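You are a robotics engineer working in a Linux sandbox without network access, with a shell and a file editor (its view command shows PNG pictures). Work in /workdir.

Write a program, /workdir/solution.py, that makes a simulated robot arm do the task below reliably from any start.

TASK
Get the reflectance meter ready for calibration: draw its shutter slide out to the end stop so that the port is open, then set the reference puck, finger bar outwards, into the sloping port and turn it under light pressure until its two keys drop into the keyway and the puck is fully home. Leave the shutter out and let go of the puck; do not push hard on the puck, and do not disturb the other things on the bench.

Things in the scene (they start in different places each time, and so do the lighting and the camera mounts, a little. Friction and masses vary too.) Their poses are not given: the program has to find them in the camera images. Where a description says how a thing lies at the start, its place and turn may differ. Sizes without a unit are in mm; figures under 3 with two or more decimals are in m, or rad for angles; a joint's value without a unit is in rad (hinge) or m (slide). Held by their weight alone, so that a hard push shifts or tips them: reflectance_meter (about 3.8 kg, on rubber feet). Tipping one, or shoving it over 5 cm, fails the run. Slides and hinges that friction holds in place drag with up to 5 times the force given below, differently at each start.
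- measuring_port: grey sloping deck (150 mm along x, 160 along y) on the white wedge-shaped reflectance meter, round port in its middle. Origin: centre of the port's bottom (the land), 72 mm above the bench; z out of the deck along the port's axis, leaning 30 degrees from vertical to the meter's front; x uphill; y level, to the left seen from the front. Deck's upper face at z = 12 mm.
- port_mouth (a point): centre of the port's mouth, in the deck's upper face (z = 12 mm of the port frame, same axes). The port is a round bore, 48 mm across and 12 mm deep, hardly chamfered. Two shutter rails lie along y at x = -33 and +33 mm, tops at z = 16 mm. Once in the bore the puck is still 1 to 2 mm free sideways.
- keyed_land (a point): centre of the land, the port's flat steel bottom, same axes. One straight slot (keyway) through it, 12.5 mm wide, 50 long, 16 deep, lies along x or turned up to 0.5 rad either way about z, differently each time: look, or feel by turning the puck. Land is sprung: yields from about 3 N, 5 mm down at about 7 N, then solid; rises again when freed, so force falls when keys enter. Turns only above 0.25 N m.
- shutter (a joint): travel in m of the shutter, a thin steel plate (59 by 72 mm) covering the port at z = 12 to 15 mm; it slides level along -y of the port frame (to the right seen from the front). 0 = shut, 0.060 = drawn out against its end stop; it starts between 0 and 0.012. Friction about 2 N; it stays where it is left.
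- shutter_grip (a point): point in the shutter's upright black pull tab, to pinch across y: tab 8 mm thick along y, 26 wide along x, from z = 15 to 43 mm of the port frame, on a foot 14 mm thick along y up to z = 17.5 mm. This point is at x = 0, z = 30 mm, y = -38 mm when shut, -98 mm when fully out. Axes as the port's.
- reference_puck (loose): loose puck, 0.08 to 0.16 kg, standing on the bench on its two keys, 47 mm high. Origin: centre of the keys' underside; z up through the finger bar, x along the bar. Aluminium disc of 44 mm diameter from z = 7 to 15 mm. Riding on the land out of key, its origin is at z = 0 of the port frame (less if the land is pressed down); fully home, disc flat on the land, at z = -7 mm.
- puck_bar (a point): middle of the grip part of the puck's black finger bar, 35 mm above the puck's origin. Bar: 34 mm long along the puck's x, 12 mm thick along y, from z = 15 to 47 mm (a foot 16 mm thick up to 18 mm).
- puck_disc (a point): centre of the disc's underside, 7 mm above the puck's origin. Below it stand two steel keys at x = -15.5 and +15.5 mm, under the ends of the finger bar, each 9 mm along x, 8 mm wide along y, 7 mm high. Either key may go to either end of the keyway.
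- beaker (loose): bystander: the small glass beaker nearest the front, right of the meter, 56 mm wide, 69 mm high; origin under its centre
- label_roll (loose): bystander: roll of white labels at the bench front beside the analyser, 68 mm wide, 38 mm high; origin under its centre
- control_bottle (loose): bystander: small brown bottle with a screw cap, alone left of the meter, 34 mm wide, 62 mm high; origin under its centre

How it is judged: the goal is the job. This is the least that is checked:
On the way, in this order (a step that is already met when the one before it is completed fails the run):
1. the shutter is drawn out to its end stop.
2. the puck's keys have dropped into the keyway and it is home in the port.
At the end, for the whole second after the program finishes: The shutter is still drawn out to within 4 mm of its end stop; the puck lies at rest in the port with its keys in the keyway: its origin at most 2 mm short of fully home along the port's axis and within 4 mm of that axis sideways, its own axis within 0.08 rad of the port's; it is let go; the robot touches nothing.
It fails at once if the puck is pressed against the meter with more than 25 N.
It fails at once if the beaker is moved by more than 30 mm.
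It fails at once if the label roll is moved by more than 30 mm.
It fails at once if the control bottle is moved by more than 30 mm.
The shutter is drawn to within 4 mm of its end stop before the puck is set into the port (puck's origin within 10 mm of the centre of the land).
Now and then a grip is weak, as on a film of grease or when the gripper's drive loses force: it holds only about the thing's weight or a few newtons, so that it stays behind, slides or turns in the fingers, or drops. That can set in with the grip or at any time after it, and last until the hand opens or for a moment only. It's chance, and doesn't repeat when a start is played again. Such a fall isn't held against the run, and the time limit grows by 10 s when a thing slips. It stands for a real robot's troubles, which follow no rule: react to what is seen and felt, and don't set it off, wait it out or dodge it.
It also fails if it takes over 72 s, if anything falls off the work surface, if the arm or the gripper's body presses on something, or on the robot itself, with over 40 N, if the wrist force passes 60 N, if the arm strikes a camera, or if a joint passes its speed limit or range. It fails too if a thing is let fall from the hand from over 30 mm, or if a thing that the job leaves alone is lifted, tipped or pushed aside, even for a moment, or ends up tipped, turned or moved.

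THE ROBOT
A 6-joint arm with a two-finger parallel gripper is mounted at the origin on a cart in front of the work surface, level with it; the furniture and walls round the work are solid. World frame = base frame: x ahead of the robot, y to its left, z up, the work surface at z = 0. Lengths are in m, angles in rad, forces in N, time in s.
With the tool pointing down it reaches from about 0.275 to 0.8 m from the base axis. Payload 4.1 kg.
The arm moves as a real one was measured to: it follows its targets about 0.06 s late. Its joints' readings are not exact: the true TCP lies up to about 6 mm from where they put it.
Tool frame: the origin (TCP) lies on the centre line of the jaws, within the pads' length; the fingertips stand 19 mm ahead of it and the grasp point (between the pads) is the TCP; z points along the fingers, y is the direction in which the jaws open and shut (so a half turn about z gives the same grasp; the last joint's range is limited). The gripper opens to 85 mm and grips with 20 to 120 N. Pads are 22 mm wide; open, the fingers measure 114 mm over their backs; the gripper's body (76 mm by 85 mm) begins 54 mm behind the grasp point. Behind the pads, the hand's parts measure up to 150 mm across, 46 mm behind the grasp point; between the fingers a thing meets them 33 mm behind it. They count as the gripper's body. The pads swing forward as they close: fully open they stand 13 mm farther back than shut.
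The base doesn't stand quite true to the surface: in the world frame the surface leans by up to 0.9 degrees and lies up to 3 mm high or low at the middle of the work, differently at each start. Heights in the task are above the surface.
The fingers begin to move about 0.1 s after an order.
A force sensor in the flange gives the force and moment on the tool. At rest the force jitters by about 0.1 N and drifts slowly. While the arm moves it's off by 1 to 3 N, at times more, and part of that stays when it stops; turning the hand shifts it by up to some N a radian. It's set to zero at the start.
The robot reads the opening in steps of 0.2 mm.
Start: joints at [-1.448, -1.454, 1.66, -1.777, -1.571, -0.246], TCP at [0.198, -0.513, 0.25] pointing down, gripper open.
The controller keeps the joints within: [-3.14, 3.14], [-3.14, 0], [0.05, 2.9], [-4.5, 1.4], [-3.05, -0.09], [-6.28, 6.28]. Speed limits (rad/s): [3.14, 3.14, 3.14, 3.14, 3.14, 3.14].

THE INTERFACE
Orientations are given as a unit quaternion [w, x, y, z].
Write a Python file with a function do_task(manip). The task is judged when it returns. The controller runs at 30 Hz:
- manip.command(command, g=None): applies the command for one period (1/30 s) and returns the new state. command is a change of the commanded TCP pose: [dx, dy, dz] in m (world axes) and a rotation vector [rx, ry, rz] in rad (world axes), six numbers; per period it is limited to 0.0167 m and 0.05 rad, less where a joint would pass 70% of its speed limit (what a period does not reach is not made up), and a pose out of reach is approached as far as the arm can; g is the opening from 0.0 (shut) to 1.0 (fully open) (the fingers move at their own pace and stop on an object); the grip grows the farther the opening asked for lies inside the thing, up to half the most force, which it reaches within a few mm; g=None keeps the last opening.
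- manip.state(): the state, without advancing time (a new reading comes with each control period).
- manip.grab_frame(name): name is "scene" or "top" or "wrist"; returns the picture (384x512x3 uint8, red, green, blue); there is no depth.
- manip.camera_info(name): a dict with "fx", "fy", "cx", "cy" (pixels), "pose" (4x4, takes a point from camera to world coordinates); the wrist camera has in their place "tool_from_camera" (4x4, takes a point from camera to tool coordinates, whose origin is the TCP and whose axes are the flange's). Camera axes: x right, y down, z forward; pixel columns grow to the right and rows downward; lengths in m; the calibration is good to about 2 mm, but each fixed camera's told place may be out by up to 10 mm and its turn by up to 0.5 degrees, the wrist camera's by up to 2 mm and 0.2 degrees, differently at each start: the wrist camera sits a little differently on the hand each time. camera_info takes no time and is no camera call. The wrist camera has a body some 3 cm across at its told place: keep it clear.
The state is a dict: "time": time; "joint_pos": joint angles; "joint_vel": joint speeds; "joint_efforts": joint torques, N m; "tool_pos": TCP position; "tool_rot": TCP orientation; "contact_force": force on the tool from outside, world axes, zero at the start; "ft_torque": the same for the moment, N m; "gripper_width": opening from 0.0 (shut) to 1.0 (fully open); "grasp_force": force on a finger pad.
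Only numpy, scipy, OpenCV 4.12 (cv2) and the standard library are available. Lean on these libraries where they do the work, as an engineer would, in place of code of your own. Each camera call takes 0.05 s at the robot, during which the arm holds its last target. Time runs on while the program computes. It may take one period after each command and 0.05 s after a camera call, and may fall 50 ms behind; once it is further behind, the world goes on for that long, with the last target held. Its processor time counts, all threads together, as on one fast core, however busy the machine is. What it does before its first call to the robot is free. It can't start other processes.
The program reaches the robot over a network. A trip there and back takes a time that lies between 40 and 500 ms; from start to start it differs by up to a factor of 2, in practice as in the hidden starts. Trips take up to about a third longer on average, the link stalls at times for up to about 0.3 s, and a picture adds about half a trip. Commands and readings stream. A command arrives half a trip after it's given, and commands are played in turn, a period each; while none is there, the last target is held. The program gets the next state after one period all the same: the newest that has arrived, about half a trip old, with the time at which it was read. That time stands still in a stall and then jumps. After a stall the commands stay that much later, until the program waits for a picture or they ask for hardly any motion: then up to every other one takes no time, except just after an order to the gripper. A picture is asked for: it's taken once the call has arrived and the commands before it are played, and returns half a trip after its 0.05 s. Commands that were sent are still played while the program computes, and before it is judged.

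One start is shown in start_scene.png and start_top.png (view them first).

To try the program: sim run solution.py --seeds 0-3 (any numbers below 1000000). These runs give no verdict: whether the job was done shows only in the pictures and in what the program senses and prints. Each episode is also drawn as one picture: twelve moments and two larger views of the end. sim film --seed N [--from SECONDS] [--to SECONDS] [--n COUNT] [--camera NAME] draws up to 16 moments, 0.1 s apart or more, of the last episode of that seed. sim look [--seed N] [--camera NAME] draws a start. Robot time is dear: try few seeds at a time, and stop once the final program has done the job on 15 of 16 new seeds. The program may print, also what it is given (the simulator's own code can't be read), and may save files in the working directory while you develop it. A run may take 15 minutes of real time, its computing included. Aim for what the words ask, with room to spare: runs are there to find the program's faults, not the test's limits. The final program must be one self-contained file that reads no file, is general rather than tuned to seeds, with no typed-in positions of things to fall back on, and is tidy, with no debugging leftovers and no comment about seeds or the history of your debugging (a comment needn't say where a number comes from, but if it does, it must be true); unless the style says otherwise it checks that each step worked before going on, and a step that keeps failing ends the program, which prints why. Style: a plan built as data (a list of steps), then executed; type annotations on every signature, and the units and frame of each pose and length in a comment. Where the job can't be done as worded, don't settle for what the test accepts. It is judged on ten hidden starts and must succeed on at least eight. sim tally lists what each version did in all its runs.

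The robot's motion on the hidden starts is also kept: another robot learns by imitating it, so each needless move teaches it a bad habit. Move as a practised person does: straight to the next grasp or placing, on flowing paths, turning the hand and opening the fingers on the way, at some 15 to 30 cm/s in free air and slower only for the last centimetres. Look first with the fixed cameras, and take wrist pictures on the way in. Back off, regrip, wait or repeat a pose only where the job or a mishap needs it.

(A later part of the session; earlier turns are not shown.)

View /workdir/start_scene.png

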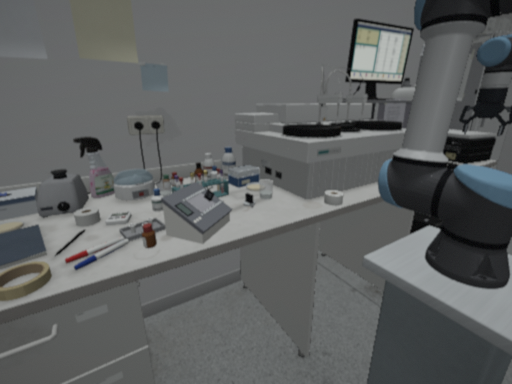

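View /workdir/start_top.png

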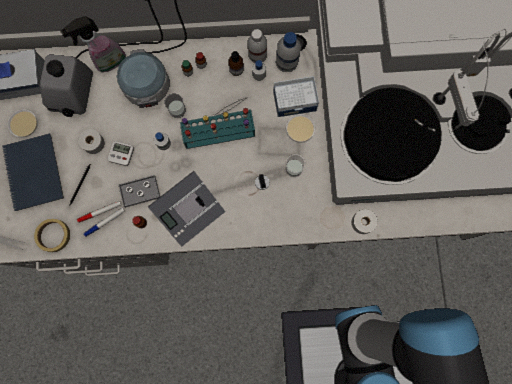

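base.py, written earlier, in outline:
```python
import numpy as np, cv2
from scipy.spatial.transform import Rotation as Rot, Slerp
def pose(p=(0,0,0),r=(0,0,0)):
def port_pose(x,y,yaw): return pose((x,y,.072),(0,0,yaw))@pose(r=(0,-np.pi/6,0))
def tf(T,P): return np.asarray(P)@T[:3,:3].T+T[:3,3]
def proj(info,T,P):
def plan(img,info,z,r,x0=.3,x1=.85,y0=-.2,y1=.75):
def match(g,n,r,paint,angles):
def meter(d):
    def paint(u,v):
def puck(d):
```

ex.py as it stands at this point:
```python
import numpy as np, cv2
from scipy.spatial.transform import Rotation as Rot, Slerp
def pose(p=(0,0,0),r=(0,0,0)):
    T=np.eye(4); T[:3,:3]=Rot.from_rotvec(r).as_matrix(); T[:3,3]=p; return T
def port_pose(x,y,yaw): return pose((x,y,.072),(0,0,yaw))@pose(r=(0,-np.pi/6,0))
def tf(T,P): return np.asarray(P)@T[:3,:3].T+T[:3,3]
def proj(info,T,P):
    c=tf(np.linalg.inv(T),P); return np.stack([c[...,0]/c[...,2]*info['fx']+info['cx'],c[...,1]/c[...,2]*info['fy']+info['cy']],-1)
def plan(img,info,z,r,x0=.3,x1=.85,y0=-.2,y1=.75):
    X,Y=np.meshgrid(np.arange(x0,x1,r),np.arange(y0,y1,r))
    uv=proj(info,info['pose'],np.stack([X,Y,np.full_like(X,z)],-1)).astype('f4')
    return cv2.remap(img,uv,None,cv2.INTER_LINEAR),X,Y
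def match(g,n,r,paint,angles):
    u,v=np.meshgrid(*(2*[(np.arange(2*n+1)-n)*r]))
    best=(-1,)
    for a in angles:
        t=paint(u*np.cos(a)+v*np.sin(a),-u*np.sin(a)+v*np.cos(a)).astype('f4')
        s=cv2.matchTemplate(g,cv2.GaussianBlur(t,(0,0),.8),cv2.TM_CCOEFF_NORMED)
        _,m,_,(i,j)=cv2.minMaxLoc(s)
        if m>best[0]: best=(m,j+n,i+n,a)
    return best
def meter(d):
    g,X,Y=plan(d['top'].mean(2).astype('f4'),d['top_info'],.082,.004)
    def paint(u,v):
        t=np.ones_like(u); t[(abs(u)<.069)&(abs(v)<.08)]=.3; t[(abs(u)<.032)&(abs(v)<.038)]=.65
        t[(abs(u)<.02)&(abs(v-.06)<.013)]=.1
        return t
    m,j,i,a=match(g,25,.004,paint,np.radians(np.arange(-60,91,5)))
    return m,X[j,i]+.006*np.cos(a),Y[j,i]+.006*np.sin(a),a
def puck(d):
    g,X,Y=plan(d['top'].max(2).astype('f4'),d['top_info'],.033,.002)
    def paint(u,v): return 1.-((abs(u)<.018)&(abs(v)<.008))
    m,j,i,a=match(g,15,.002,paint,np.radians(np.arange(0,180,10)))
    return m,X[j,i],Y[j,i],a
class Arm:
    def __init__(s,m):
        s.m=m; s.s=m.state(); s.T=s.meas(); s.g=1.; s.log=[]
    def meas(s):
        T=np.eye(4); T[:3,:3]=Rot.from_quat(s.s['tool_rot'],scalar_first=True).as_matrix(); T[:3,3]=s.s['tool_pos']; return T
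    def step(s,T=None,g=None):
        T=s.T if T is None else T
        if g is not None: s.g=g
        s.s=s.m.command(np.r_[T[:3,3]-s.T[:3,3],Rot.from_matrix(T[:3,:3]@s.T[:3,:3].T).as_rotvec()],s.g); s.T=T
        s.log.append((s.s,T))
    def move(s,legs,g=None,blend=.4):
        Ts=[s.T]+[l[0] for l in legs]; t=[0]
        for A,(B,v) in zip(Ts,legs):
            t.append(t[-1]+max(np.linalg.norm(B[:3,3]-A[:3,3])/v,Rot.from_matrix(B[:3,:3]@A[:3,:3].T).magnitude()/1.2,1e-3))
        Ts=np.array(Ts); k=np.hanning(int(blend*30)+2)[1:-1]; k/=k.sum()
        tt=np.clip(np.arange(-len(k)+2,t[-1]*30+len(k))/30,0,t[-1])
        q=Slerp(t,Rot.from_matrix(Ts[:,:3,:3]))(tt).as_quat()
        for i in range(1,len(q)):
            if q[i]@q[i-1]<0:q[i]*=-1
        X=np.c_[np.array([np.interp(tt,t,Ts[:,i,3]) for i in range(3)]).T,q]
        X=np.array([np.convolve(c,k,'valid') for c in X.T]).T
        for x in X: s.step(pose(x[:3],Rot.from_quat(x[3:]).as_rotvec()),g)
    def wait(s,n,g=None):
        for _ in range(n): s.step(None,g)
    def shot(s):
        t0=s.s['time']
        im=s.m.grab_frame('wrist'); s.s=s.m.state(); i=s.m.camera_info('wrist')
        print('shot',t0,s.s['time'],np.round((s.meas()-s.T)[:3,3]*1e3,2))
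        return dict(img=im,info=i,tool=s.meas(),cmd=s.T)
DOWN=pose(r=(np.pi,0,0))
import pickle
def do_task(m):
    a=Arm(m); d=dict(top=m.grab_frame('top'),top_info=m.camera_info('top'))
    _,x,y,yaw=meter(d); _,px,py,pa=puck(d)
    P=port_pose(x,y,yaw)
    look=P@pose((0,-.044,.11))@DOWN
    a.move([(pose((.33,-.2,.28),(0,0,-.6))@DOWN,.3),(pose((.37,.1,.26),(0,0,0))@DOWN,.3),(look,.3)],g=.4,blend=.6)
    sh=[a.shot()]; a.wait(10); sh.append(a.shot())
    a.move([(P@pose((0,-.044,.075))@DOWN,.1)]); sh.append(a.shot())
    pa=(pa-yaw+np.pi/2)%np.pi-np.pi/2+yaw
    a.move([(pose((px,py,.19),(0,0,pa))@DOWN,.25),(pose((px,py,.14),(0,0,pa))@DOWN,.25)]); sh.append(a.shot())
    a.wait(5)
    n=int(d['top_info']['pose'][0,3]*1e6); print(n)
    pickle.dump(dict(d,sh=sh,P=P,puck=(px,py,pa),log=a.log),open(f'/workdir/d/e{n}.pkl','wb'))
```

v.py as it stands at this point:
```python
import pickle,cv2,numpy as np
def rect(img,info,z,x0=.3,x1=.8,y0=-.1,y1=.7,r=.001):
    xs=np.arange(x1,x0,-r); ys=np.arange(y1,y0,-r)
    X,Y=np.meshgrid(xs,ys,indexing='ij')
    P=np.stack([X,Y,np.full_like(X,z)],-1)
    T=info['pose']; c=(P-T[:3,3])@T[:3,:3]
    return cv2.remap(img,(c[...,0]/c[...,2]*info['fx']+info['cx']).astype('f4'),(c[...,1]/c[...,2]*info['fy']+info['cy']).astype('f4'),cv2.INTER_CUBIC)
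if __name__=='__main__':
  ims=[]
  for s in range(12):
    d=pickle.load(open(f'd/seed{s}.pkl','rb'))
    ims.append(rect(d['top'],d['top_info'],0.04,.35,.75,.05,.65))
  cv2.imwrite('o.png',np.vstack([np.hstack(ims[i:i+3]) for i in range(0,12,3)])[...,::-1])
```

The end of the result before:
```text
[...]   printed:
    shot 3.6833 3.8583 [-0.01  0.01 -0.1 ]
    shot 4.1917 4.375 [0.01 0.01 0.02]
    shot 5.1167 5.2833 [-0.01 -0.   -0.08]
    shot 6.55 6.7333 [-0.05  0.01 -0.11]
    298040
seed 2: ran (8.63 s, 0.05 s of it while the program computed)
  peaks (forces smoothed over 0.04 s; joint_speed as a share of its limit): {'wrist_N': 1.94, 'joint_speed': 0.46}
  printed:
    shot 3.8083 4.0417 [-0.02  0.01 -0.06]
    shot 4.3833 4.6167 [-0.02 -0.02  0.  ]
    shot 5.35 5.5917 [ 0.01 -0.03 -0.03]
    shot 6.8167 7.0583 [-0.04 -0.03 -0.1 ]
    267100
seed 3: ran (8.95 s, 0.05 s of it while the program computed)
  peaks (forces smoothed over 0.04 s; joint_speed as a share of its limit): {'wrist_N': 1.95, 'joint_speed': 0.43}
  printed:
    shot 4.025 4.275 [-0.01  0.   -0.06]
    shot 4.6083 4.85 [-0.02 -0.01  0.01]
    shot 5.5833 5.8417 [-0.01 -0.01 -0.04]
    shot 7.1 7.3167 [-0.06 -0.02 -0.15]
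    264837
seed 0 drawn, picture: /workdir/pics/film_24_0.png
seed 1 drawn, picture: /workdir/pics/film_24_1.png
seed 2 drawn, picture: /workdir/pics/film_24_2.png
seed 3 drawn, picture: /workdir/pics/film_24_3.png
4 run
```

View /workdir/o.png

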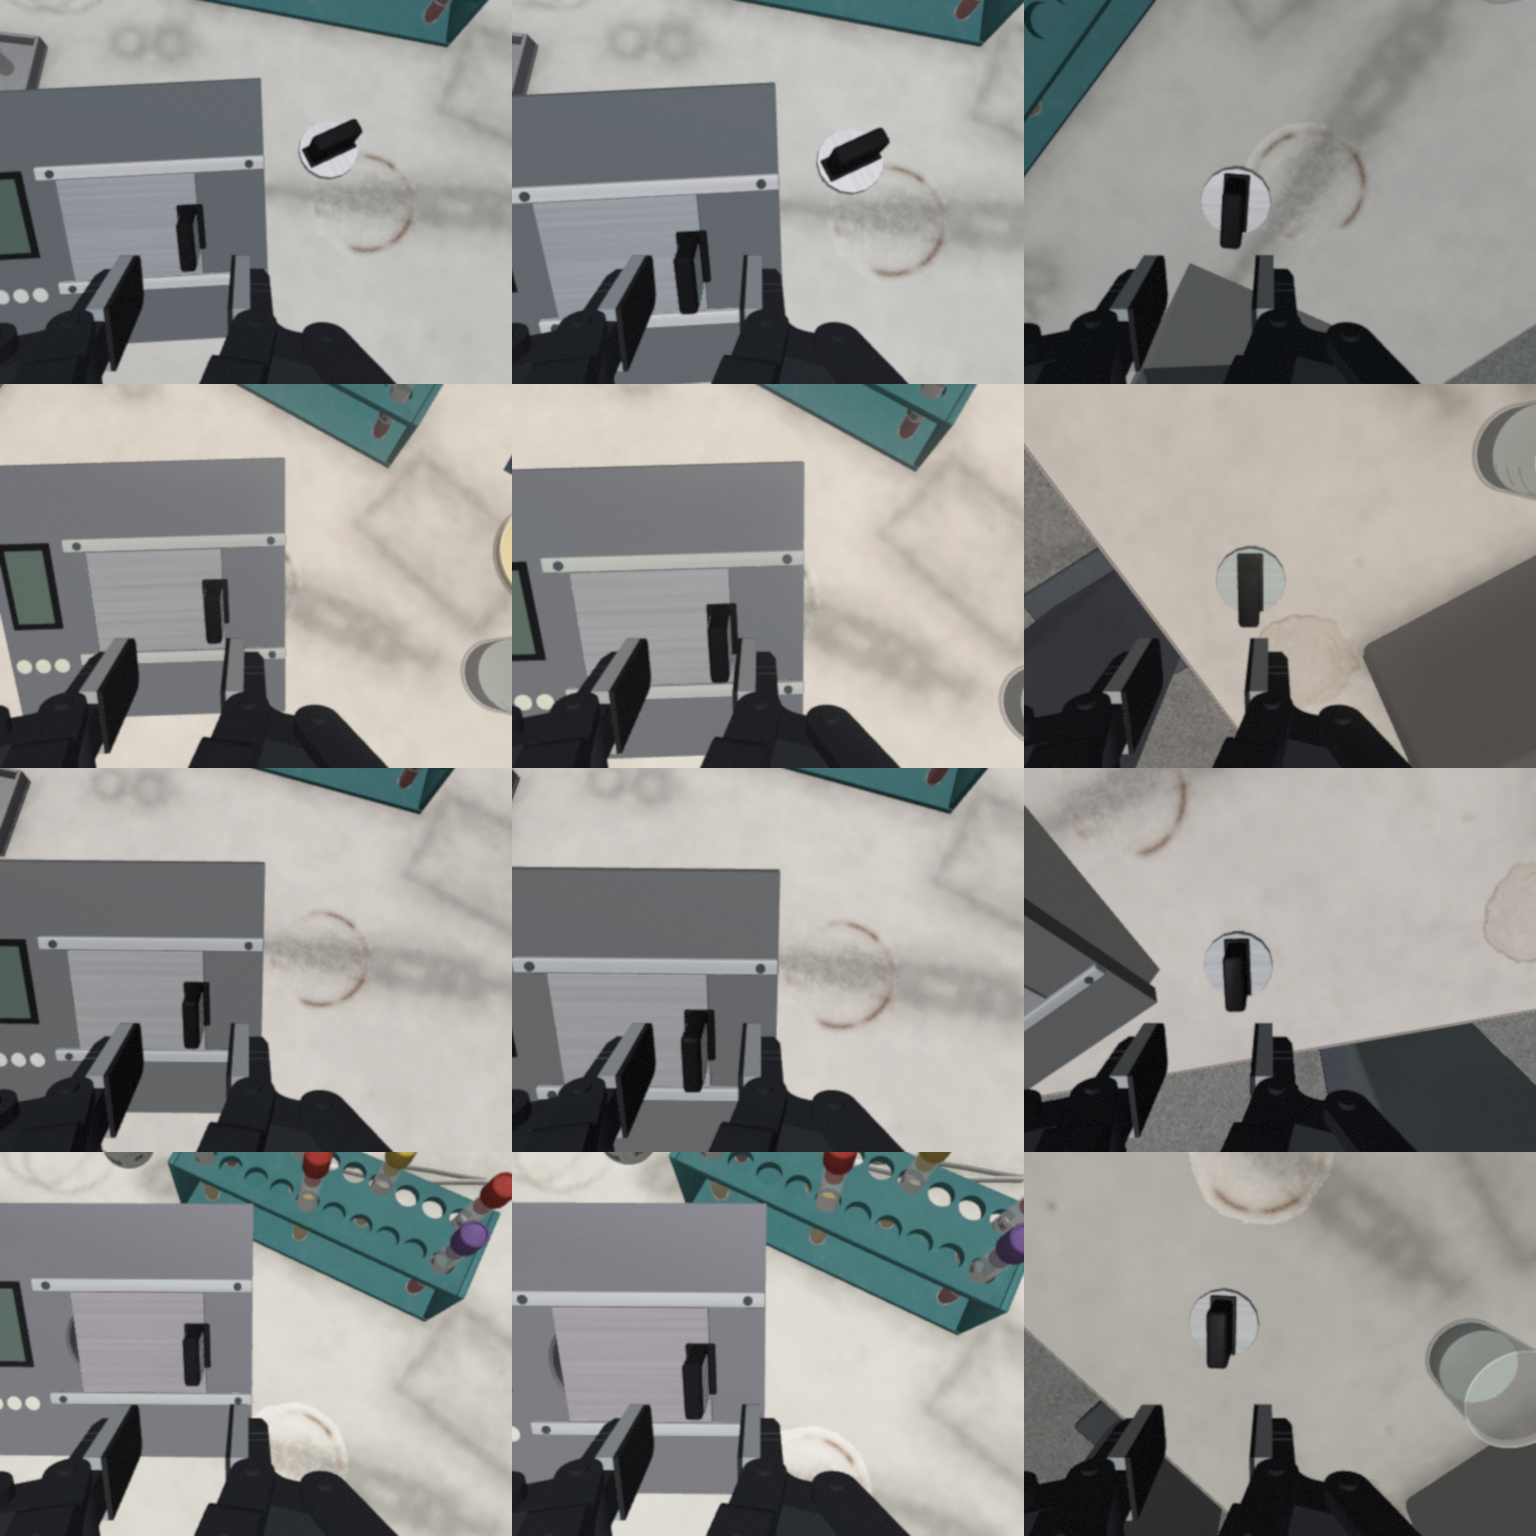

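```bash
cd /workdir; cat > vis.py <<'E'
from base import *
from scipy.optimize import least_squares
from scipy.ndimage import map_coordinates
def line(a,b,out,n):
    P=np.linspace(a,b,n)/1e3; return np.c_[P,np.tile(np.subtract(b,a)/np.linalg.norm(np.subtract(b,a)),(n,1)),np.tile(out,(n,1))]
def fit(sh,T0,edges,sig,reach=(30,12,5,3),dbg=None):
    # edges: N x 9: point, tangent, direction to the brighter side
    g=cv2.GaussianBlur(np.log(sh['img'].mean(2).astype('f4')+30),(0,0),.7)
    dark=cv2.dilate((sh['img'].max(2)<45).astype('u1'),np.ones((9,9)))
    C=sh['tool']@sh['info']['tool_from_camera']; pr=lambda T,P:proj(sh['info'],C,tf(T,P))
    x=np.zeros(6); at=lambda x:T0@pose(x[:3],x[3:])
    for R in reach:
        T=at(x); E=edges; uv=pr(T,E[:,:3]); t=pr(T,E[:,:3]+1e-4*E[:,3:6])-uv; n=t[:,::-1]*[1,-1]; n/=np.linalg.norm(n,axis=1)[:,None]
        n*=np.sign(((pr(T,E[:,:3]+1e-4*E[:,6:])-uv)*n).sum(1))[:,None]
        s=np.arange(-R-1,R+1.01,.25); q=uv[:,None]+s[:,None]*n[:,None]
        v=map_coordinates(g,[q[...,1],q[...,0]],order=1,cval=np.nan); dk=map_coordinates(dark,[q[...,1],q[...,0]],order=0)
        dv=np.nan_to_num(v[:,8:]-v[:,:-8])*(dk[:,4:-4]==0); k=dv.argmax(1); ok=(dv.max(1)>.08)&(k>0)&(k<dv.shape[1]-1)
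        hit=uv+s[4+k,None]*n
        r=least_squares(lambda x:np.r_[((pr(at(x),E[ok,:3])-hit[ok])*n[ok]).sum(1),x/sig],x,loss='soft_l1' if R>6 else 'cauchy',f_scale=max(R/8,.5),x_scale=sig); x=r.x
    print(ok.sum(),len(ok),np.median(abs(r.fun)).round(2),np.round(x*1e3,1))
    return at(x)
DECK=np.vstack([line((75,-76,12),(75,76,12),(1,0,0),30),line((-75,-76,12),(-75,76,12),(-1,0,0),30),line((-70,-80,12),(70,-80,12),(0,-1,0),30),line((-70,80,12),(70,80,12),(0,1,0),30)])
def ortho(sh,T,z,w=.09,r=.0002):
    X,Y=np.meshgrid(np.arange(w,-w,-r),np.arange(w,-w,-r),indexing='ij')
    uv=proj(sh['info'],sh['tool']@sh['info']['tool_from_camera'],tf(T,np.stack([X,Y,X*0+z],-1))).astype('f4')
    return cv2.remap(sh['img'],uv,None,cv2.INTER_CUBIC)
if __name__=='__main__':
    import pickle
    ims=[]
    for n in (286550,298040,267100,264837):
        d=pickle.load(open(f'/workdir/d/e{n}.pkl','rb'))
        for sh in d['sh'][:3]: T=fit(sh,d['P'],DECK,np.array([.02]*3+[.02,.02,.1]))
        T=fit(d['sh'][0],d['P'],DECK,np.array([.02]*3+[.02,.02,.1]))
        ims.append(ortho(d['sh'][0],T,.016))
    cv2.imwrite('o.png',np.vstack([np.hstack(ims[:2]),np.hstack(ims[2:])])[...,::-1])
E
python vis.py
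```

View /workdir/o.png

```text
55 120 0.19 [-10.4   3.1  11.4  30.    0.8  44. ]
54 120 0.21 [ -12.3   -1.5   -2.7 -213.6   70.    50. ]
41 120 0.23 [-10.4   2.6  10.   -0.6  -0.   46.3]
55 120 0.19 [-10.4   3.1  11.4  30.    0.8  44. ]
79 120 0.23 [-7.4 -8.2  4.1 11.7 13.6 26.8]
81 120 0.26 [-7.4 -8.1  4.7  5.5  5.6 24.7]
57 120 0.24 [-7.  -8.1  5.2 11.7  0.8 25.8]
79 120 0.23 [-7.4 -8.2  4.1 11.7 13.6 26.8]
53 120 0.23 [-13.9   4.8   8.6   4.3   0.2 -10.5]
54 120 0.23 [-14.2   4.7   7.9  -3.1   0.3 -10.4]
16 120 0.19 [ 0.   4.1 -0.2 -0.  -0.  -8.8]
53 120 0.23 [-13.9   4.8   8.6   4.3   0.2 -10.5]
59 120 0.19 [  5.6  10.   -4.5 -13.2  -0.2  -4.3]
59 120 0.15 [  5.5  10.   -4.5 -16.4  -0.2  -3. ]
41 120 0.22 [ 5.8 10.  -4.4 -8.  -0.2 -6.1]
59 120 0.19 [  5.6  10.   -4.5 -13.2  -0.2  -4.3]
```

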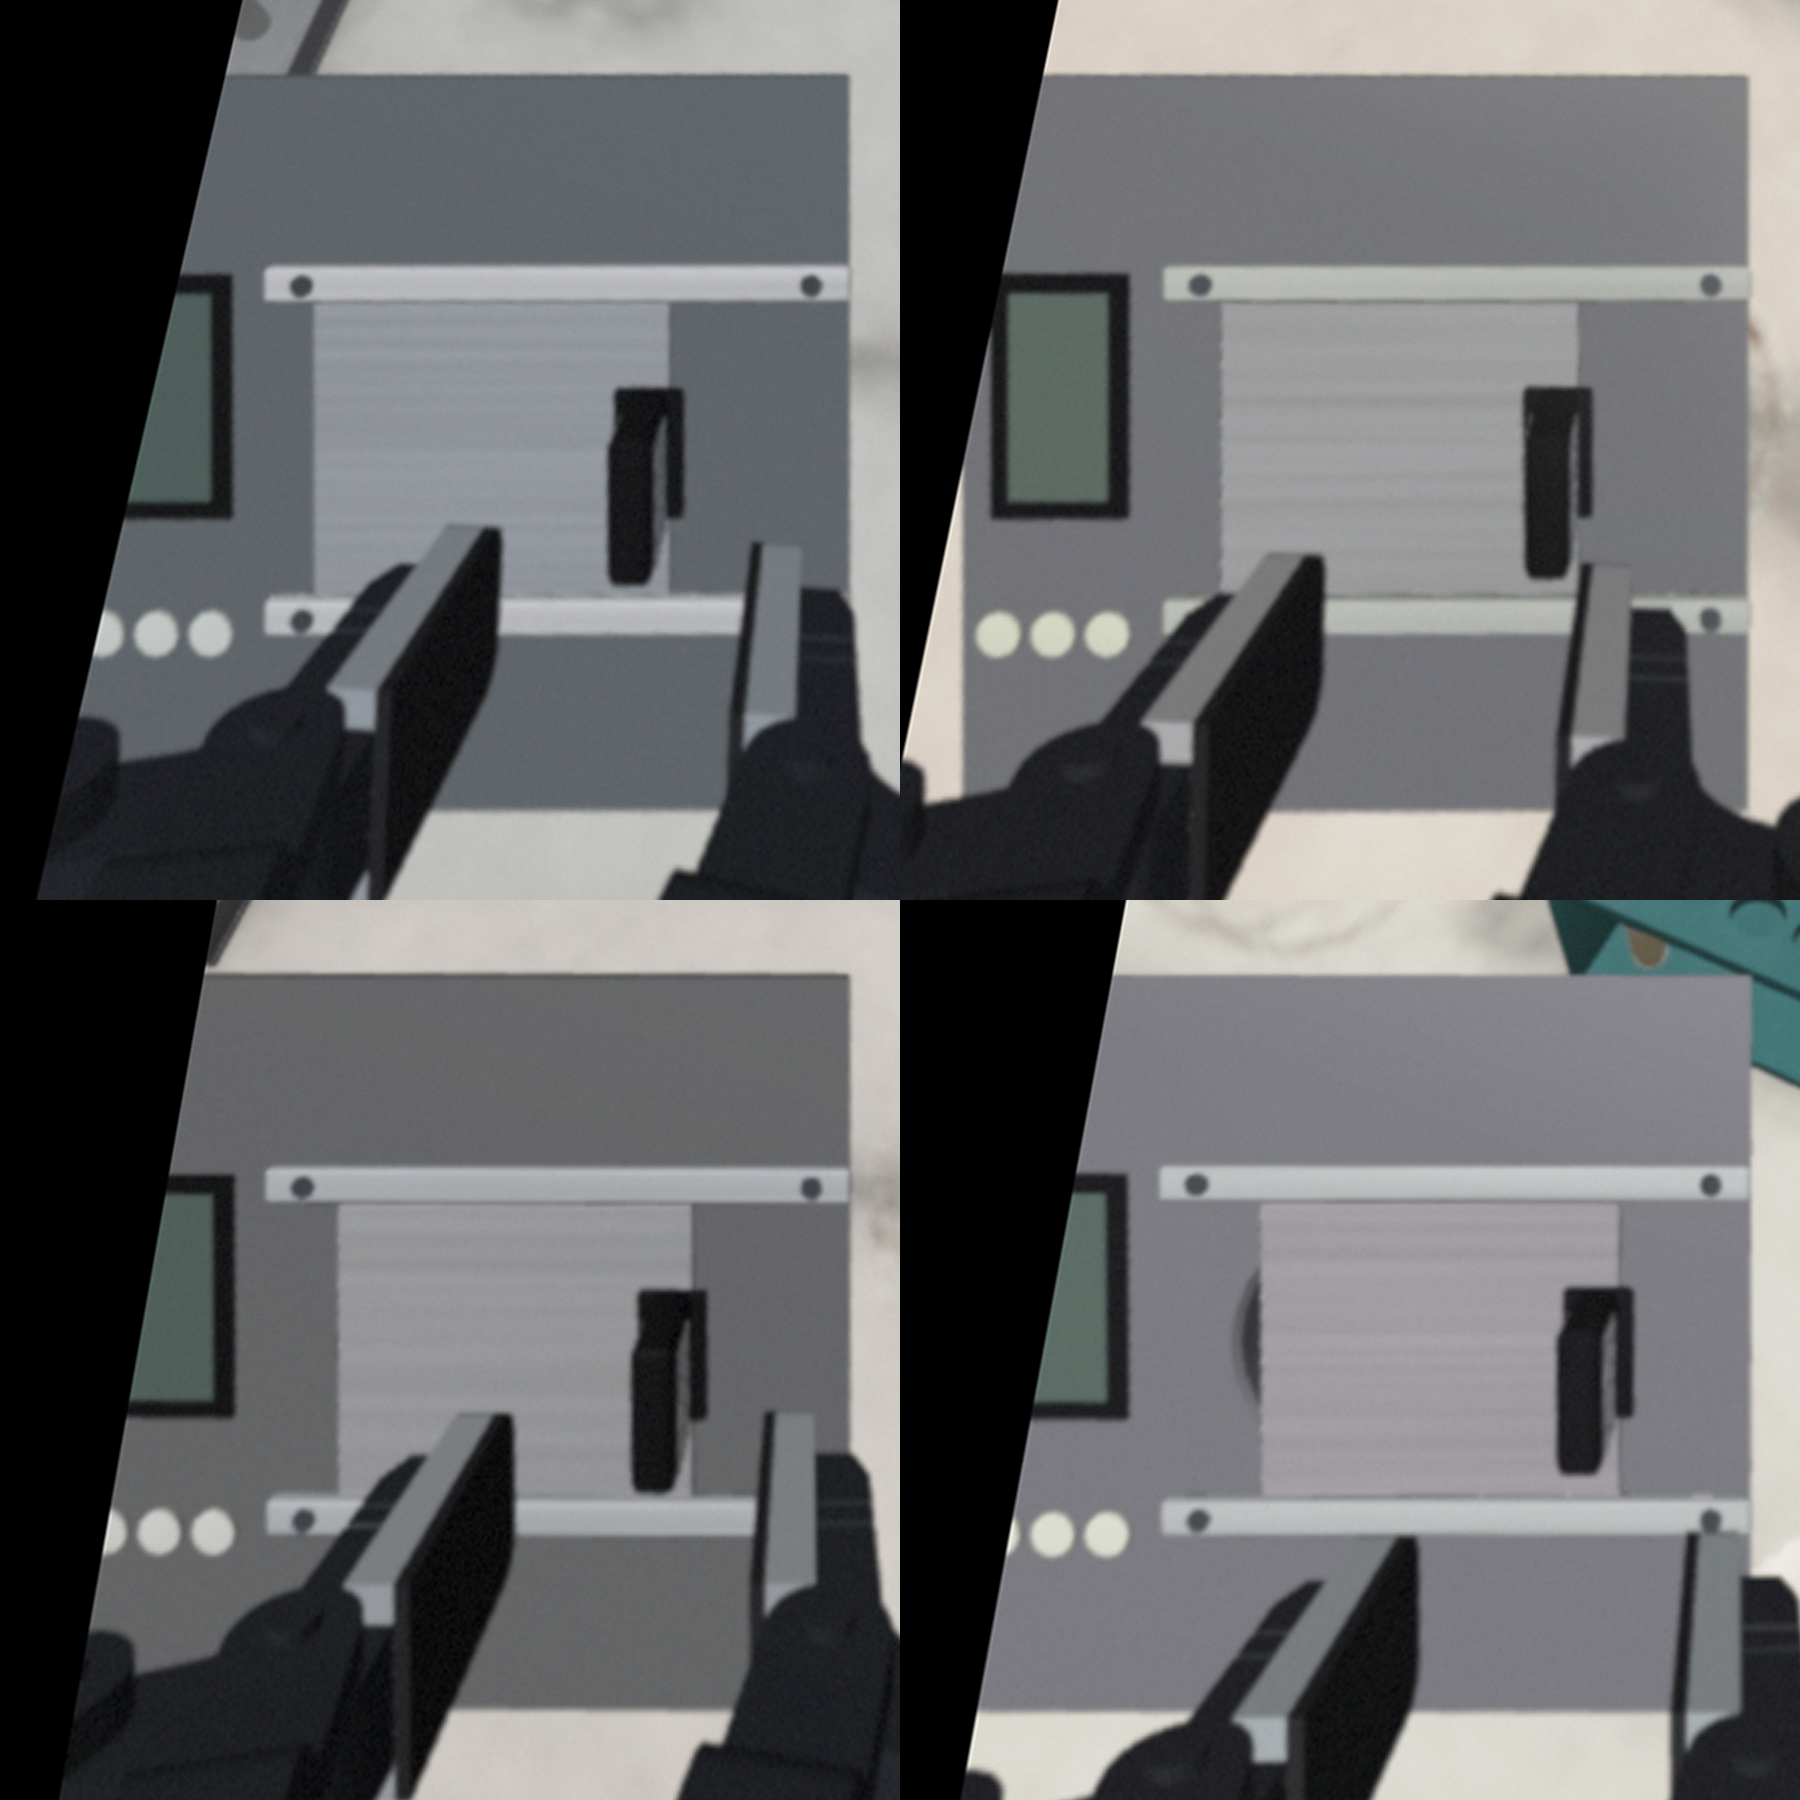

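```bash
cd /workdir; cat > per.py <<'E'
from __future__ import annotations

import itertools
from dataclasses import dataclass, field
from typing import Any, Callable, Sequence

import cv2
import numpy as np
from scipy.ndimage import convolve1d, map_coordinates, uniform_filter1d
from scipy.optimize import least_squares
from scipy.spatial.transform import Rotation, Slerp

Array = np.ndarray
Pose = np.ndarray
MM = 1e-3


def pose(shift: Sequence[float] = (0, 0, 0), turn: Sequence[float] = (0, 0, 0)) -> Pose:
    """Pose from a shift (m) and a rotation vector (rad), both in the parent frame."""
    result = np.eye(4)
    result[:3, :3] = cv2.Rodrigues(np.array(turn, float))[0]
    result[:3, 3] = shift
    return result


def apply(frame: Pose, points: Array) -> Array:
    """Take points (m) from a frame to its parent."""
    return np.asarray(points) @ frame[:3, :3].T + frame[:3, 3]


def box(x: Sequence[float], y: Sequence[float], z: Sequence[float]) -> Array:
    """Corners (m) of a box given by its limits in mm."""
    return np.array(list(itertools.product(x, y, z))) * MM

inv = np.linalg.inv
FACING = pose(turn=(np.pi, 0, 0))
BAR = box((-17, 17), (-6, 6), (15, 47))
BAR_FOOT = box((-17, 17), (-8, 8), (15, 18))


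def hand_boxes(opening: float) -> list[Array]:
    """The hand as boxes in the tool frame (m), for an opening (m) of up to half the full one."""
    half = opening / 2 / MM
    parts = [box((-38, 38), (-43, 43), (-150, -54)), box((-20, 20), (-68, 68), (-100, -46)),
             box((62, 98), (6, 42), (-150, -105))]
    for side in (-1, 1):
        parts.append(box((-12, 12), (side * half, side * (half + 15)), (-20, 19)))
        parts.append(box((-18, 18), (side * half, side * (half + 33)), (-46, -18)))
    return parts


@dataclass
class View:
    """A picture and the camera that took it."""

    image: Array  # rows x columns x RGB
    lens: Array  # 3x3 camera matrix, pixels
    camera: Pose  # camera in the world frame, m
    hidden: Array  # 1 where something known is in the way

    def project(self, frame: Pose, points: Array) -> Array:
        """Pixels of points (m) that are given in a frame."""
        rays = apply(inv(self.camera) @ frame, points) @ self.lens.T
        return rays[..., :2] / rays[..., 2:]

    def covered(self, frame: Pose, solids: Sequence[Array]) -> Array:
        """Mask of the pixels covered by convex solids (corners in m, in a frame)."""
        mask = np.zeros_like(self.hidden)
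        for solid in solids:
            cv2.fillConvexPoly(mask, cv2.convexHull(self.project(frame, solid).round().astype(np.int32)), 1)
        return mask

    def without(self, frame: Pose, solids: Sequence[Array]) -> View:
        """The same view, with what lies behind convex solids counted as hidden."""
        return View(self.image, self.lens, self.camera, self.hidden | self.covered(frame, solids))

    def sample(self, frame: Pose, points: Array) -> Array:
        """Brightness at a grid of points (m, in a frame); NaN where they are not seen."""
        bright = np.where(self.hidden, np.nan, self.image.max(axis=2)).astype(np.float32)
        pixels = self.project(frame, points)
        return map_coordinates(bright, [pixels[..., 1], pixels[..., 0]], order=1, cval=np.nan)


def grid(half: Sequence[float], step: float) -> Array:
    """Points (m) in the plane z = 0 within +-half (m) of the origin, indexed [x, y]."""
    axes = [np.arange(-round(h / step), round(h / step) + 1) * step for h in half]
    return np.stack(np.meshgrid(*axes, [0.0], indexing="ij"), axis=-1)[:, :, 0]


def match(view: View, plane: Pose, reach: Sequence[float], paint: Callable[[Array, Array], Array],
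          size: float, step: float, turns: Array) -> tuple[float, Pose]:
    area = grid(np.add(reach, size), step)
    seen = view.sample(plane, area)
    seen = np.nan_to_num(seen, nan=np.nanmedian(seen))
    patch = grid((size, size), step)
    best = (-1.0, plane)
    for turn in turns:
        local = apply(pose(turn=(0, 0, -turn)), patch) / MM
        template = cv2.GaussianBlur(paint(local[..., 0], local[..., 1]).astype(np.float32), (0, 0), 0.8)
        _, score, _, (j, i) = cv2.minMaxLoc(cv2.matchTemplate(seen, template, cv2.TM_CCOEFF_NORMED))
        if score > best[0]:
            best = (score, plane @ pose(area[i + len(patch) // 2, j + len(patch) // 2], (0, 0, turn)))
    return best


def paint_deck(x: Array, y: Array) -> Array:
    shade = np.where((abs(x) < 75) & (abs(y) < 80), 0.4, 1.0)
    shade[(abs(x) < 30) & (abs(y + 12) < 36)] = 0.6
    shade[(abs(abs(x) - 33) < 4) & (abs(y + 21.5) < 58.5)] = 0.9
    shade[(abs(x - 11) < 24) & (abs(y - 58) < 14)] = 0.25
    return shade


def paint_bar(x: Array, y: Array) -> Array:
    return 1.0 - ((abs(x) < 18) & (abs(y) < 8))


def line(start: Sequence[float], end: Sequence[float], lighter: Sequence[float], count: int) -> Array:
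    """Edge samples along a straight edge given in mm."""
    return np.hstack([np.linspace(start, end, count) * MM, np.tile(np.subtract(end, start) * MM, (count, 1)),
                      np.tile(lighter, (count, 1))])


def circle(radius: float, z: float, lighter: float, angles: Array) -> Array:
    """Edge samples round the z axis (mm); lighter is +1 outside, -1 inside, 0 either."""
    out = np.stack([np.cos(angles), np.sin(angles), 0 * angles], axis=1)
    return np.hstack([(out * radius + (0, 0, z)) * MM, np.cross((0, 0, 1), out), out * lighter])


DECK_OUTLINE = np.vstack(
    [line((s * 75, -76, 12), (s * 75, 76, 12), (s, 0, 0), 24) for s in (-1, 1)]
    + [line((-70, s * 80, 12), (70, s * 80, 12), (0, s, 0), 24) for s in (-1, 1)])
DECK_DETAIL = np.vstack([
    line((36.5, -76, 12.5), (36.5, 34, 12.5), (-1, 0, 0), 20), line((-36.5, -76, 16), (-36.5, 34, 16), (1, 0, 0), 20),
    line((-11, 44, 14), (32, 44, 14), (0, -1, 0), 14)])


def fit_edges(view: View, guess: Pose, edges: Callable[[Pose], Array], spread: Sequence[float],
              reaches: Sequence[int] = (8, 4, 3)) -> tuple[Pose, float]:
    grey = cv2.GaussianBlur(view.image.mean(axis=2).astype(np.float32), (0, 0), 0.7)
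    grey[view.hidden > 0] = np.nan
    change = np.zeros(6)

    def moved(by: Array) -> Pose:
        return guess @ pose(by[:3] * spread[:3], by[3:] * spread[3:])

    for reach in reaches:
        frame = moved(change)
        points, along, lighter = np.hsplit(edges(frame), 3)
        pixels = view.project(frame, points)
        normals = (view.project(frame, points + along * MM) - pixels)[:, ::-1] * (1, -1)
        normals /= np.linalg.norm(normals, axis=1, keepdims=True)
        sense = np.sign(np.sum((view.project(frame, points + lighter * MM) - pixels) * normals, axis=1))[:, None]
        offsets = np.arange(-reach - 1, reach + 1.1, 0.25)
        probes = pixels[:, None] + offsets[:, None] * normals[:, None]
        profiles = map_coordinates(grey, [probes[..., 1], probes[..., 0]], order=1, cval=np.nan)
        visible = np.isfinite(profiles).all(axis=1)
        steps = np.nan_to_num(profiles[:, 8:] - profiles[:, :-8])
        steps = np.where(sense, steps * sense, abs(steps))
        peaks = steps.argmax(axis=1)
        found = visible & (steps.max(axis=1) > 6) & (peaks > 0) & (peaks < steps.shape[1] - 1)
        hits = pixels + offsets[peaks + 4, None] * normals

        def errors(by: Array) -> Array:
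            return np.r_[np.sum((view.project(moved(by), points) - hits) * normals, axis=1)[found], by]

        result = least_squares(errors, change, loss="soft_l1" if reach > 4 else "cauchy", f_scale=0.7,
                               ftol=1e-3, max_nfev=15)
        change = result.x
    global DBG; DBG=(hits[found],view.project(moved(change),points)[visible],result.fun[:-6],points[found])
    return moved(change), np.sum(abs(result.fun[:-6]) < 1.2) / max(visible.sum(), 20)


def silhouette(view: View, frame: Pose, solids: Sequence[Array]) -> Array:
    """Edge samples on the outline of black convex solids (corners in m, in a frame)."""
    hulls = [view.project(frame, solid).astype(np.float32) for solid in solids]
    samples = []
    for index, solid in enumerate(solids):
        corners = solid[cv2.convexHull(hulls[index], returnPoints=False)[:, 0]] / MM
        others = [cv2.convexHull(hull) for i, hull in enumerate(hulls) if i != index]
        for start, end in zip(corners, np.roll(corners, 1, axis=0)):
            count = int(np.linalg.norm(end - start) / 2)
            for sample in line(start, end, (start + end) / 2 * MM - solid.mean(axis=0), count + 2)[1:-1]:
                pixel = view.project(frame, sample[:3]).tolist()
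                if all(cv2.pointPolygonTest(other, pixel, True) < -0.5 for other in others):
                    samples.append(sample)
    return np.array(samples)


def meter_from_top(view):
    def paint(x,y): return paint_deck((x+3)/np.cos(np.pi/6)*.95,y)
    score,f=match(view,pose((.58,.25,.082)),(.2,.4),paint,.1,.004,np.radians(np.arange(-60,91,5)))
    guess=f@pose((.003,0,-.010))
    tilt=pose(turn=(0,-np.pi/6,0)); E=np.hstack([apply(tilt,e) for e in np.hsplit(DECK_OUTLINE,3)])
    f,q=fit_edges(view,guess,lambda _:E,(.02,.02,.001,.001,.001,.1),(4,2))
    return f@tilt,score,q

def meter_from_wrist(view,port):
    score,f=match(view,port@pose((0,0,.014)),(.03,.03),paint_deck,.09,.0015,[0.])
    E=np.vstack([DECK_OUTLINE,DECK_DETAIL])
    f,q=fit_edges(view,f@pose((0,0,-.014)),lambda _:E,(.01,.01,.01,.004,.004,.03),(12,6,3,3))
    return f,score,q

def shutter_travel(view,port):
    strip=grid((.001,.05),.0005)+(.0115,-.068,.0175)
    b=np.nanmean(np.nan_to_num(view.sample(port,strip),nan=255),axis=0)
    b=uniform_filter1d(np.minimum(b,b.min()+35),28)
    return -strip[0,b.argmin(),1]-.038

def puck_from_top(view):
    s,f=match(view,pose((.58,.25,.033)),(.2,.4),paint_bar,.03,.002,np.radians(np.arange(0,180,10)))
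    return f@pose((0,0,-.033)),s

def puck_edges(view,frame):
    eye=apply(inv(frame),view.camera[:3,3]); a=np.arctan2(eye[1],eye[0])
    rim=np.vstack([circle(22,15,0,a+np.linspace(1.6,4.68,24)),circle(22,7,0,a+np.linspace(-1.5,1.5,24))])
    m=cv2.dilate(view.covered(frame,[BAR,BAR_FOOT]),np.ones((9,9))); uv=view.project(frame,rim[:,:3])
    return np.vstack([silhouette(view,frame,[BAR,BAR_FOOT]),rim[map_coordinates(m,uv.T[::-1],order=0)==0]])

def puck_from_wrist(view,puck):
    s,f=match(view,puck@pose((0,0,.033)),(.03,.03),paint_bar,.03,.001,np.radians([-8,0,8]))
    f,q=fit_edges(view,f@pose((0,0,-.033)),lambda T:silhouette(view,T,[BAR,BAR_FOOT]),(.01,.01,.001,.004,.004,.1),(6,3))
    f,q=fit_edges(view,f,lambda T:puck_edges(view,T),(.01,.01,.002,.004,.004,.1),(3,2))
    return f,s,q

def mkview(img,info,tool=None,w=.034):
    K=np.array([[info['fx'],0,info['cx']],[0,info['fy'],info['cy']],[0,0,1]])
    v=View(img,K,info['pose'] if tool is None else tool@info['tool_from_camera'],np.zeros(img.shape[:2],np.uint8))
    return v if tool is None else v.without(tool,hand_boxes(w)[3:])
def draw(v,k=2):
    im=cv2.resize(v.image,None,fx=k,fy=k,interpolation=cv2.INTER_CUBIC)
    c,_=cv2.findContours(cv2.resize(v.hidden,None,fx=k,fy=k),0,1); cv2.drawContours(im,c,-1,(0,0,255))
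    for p in DBG[1]: cv2.circle(im,tuple(((p+.5)*k-.5).round().astype(int).tolist()),1,(255,0,0),-1)
    for p in DBG[0]: cv2.circle(im,tuple(((p+.5)*k-.5).round().astype(int).tolist()),1,(0,255,0),-1)
    return im
def show(T): return np.r_[T[:3,3]*1e3,np.degrees(Rotation.from_matrix(T[:3,:3]).as_rotvec())].round(2)
E
cat > t1.py <<'E'
from per import *
import pickle,time
np.set_printoptions(suppress=True,linewidth=200)
for s in range(12):
    d=pickle.load(open(f'd/seed{s}.pkl','rb')); v=mkview(d['top'],d['top_info']); t=time.time()
    P,a,b=meter_from_top(v); p,c=puck_from_top(v); print(s,show(P),round(a,2),round(b,2),show(p),round(c,2),round(time.time()-t,2))
rows=[]
for n in (286550,298040,267100,264837):
    d=pickle.load(open(f'/workdir/d/e{n}.pkl','rb')); v=mkview(d['top'],d['top_info'])
    P,_,_=meter_from_top(v); p,_=puck_from_top(v); row=[]
    for i in (1,2,0):
        sh=d['sh'][i]; v=mkview(sh['img'],sh['info'],sh['tool']); t=time.time()
        Q,a,b=meter_from_wrist(v,P); print(show(inv(P)@Q),round(a,2),round(b,2),shutter_travel(v,Q),round(time.time()-t,2))
    row.append(draw(v))
    sh=d['sh'][3]; v=mkview(sh['img'],sh['info'],sh['tool']); p=Q@inv(P)@p; t=time.time()
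    q,a,b=puck_from_wrist(v,p); print('  puck',show(inv(p)@q),a,b,time.time()-t); row.append(draw(v,4)[400:400+768,400:400+1024]); rows.append(np.hstack(row))
cv2.imwrite('o.png',np.vstack(rows[:3])[...,::-1])
E
python t1.py
```

View /workdir/o.png

```text
0 [516.   422.29  72.61   5.56 -29.64  20.74] 0.83 0.99 [610. 318.   0.   0.   0. 140.] 0.93 0.07
1 [521.42 325.67  72.33  10.56 -28.73  39.43] 0.9 1.0 [454. 124.   0.   0.   0.  60.] 0.96 0.06
2 [503.45 383.08  87.58   6.08 -29.58  22.68] 0.87 0.98 [470. 238.   0.   0.   0. 170.] 0.95 0.07
3 [585.72 404.9   72.22   8.75 -29.13  32.67] 0.81 0.94 [492. 210.   0.   0.   0.  50.] 0.96 0.06
4 [545.24 395.56  72.11   5.91 -29.6   22.06] 0.81 0.97 [464. 276.   0.   0.   0. 100.] 0.97 0.06
5 [560.18 408.87  72.16   7.04 -29.44  26.26] 0.77 0.89 [524. 250.   0.   0.   0. 140.] 0.94 0.06
6 [527.96 360.7   72.37   7.71 -29.32  28.8 ] 0.83 0.95 [482. 200.   0.   0.   0. 110.] 0.95 0.06
7 [547.65 412.88  72.31   6.9  -29.46  25.77] 0.8 1.0 [440. 298.   0.   0.   0. 130.] 0.96 0.06
8 [513.69 439.91  72.27   9.8  -28.91  36.59] 0.73 0.94 [464. 130.   0.   0.   0.  40.] 0.97 0.06
9 [530.5  434.59  72.2    9.67 -28.94  36.1 ] 0.79 0.94 [538. 220.   0.   0.   0.  70.] 0.94 0.06
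10 [541.71 411.95  72.3    6.25 -29.55  23.35] 0.84 0.98 [552. 170.   0.   0.   0. 170.] 0.92 0.06
11 [489.44 300.65  72.12   5.85 -29.61  21.83] 0.9 0.99 [522. 136.   0.   0.   0. 140.] 0.94 0.06
[-8.16  6.18 10.54  0.99 -0.69  1.49] 0.54 0.98 0.002500000000000009 0.03
[-7.43  5.92 10.68  0.05 -1.88  1.73] 0.37 0.96 0.0030000000000000096 0.03
[-7.97  6.22 10.6   1.06 -0.63  1.5 ] 0.54 0.98 0.002500000000000009 0.03
  puck [  1.49  -2.48 -11.11   0.03  -0.05  -6.87] 0.8288810849189758 0.8686868686868687 0.038390398025512695
[-3.96 -8.42  3.64  0.02 -0.4   1.19] 0.68 0.97 0.004500000000000004 0.03
[-3.83 -8.48  3.3   0.09 -0.11  1.13] 0.51 0.96 0.004500000000000004 0.03
[-3.77 -8.4   3.74  0.03 -0.47  1.25] 0.67 0.97 0.004500000000000004 0.03
  puck [-0.84  1.5  -1.43  1.8   0.02 -2.12] 0.8555179834365845 0.8953488372093024 0.03377270698547363
[-15.71   4.63  -7.05  -0.03  -1.1    1.05] 0.56 0.96 0.007000000000000006 0.03
[-13.63   4.86  -4.3    0.04  -3.95   1.14] 0.46 0.98 0.008000000000000007 0.03
[-15.42   4.72  -7.05  -0.02  -1.08   0.98] 0.56 0.96 0.007500000000000007 0.03
  puck [ 3.67 -0.24  3.7  -0.29  0.   -0.54] 0.8259401917457581 0.7843137254901961 0.035967111587524414
[ 1.27 11.84 -0.25  1.02 -1.11  0.99] 0.44 0.9 0.012500000000000004 0.03
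[ 1.52 11.42 -0.67  0.01 -1.18  1.13] 0.33 0.88 0.012500000000000004 0.03
[ 1.35 11.89 -0.33  1.27 -0.91  0.91] 0.44 0.9 0.012000000000000004 0.03
  puck [ -1.04   1.53 -10.14  -1.08  -1.42  -5.2 ] 0.8916445970535278 0.900990099009901 0.03455686569213867
```

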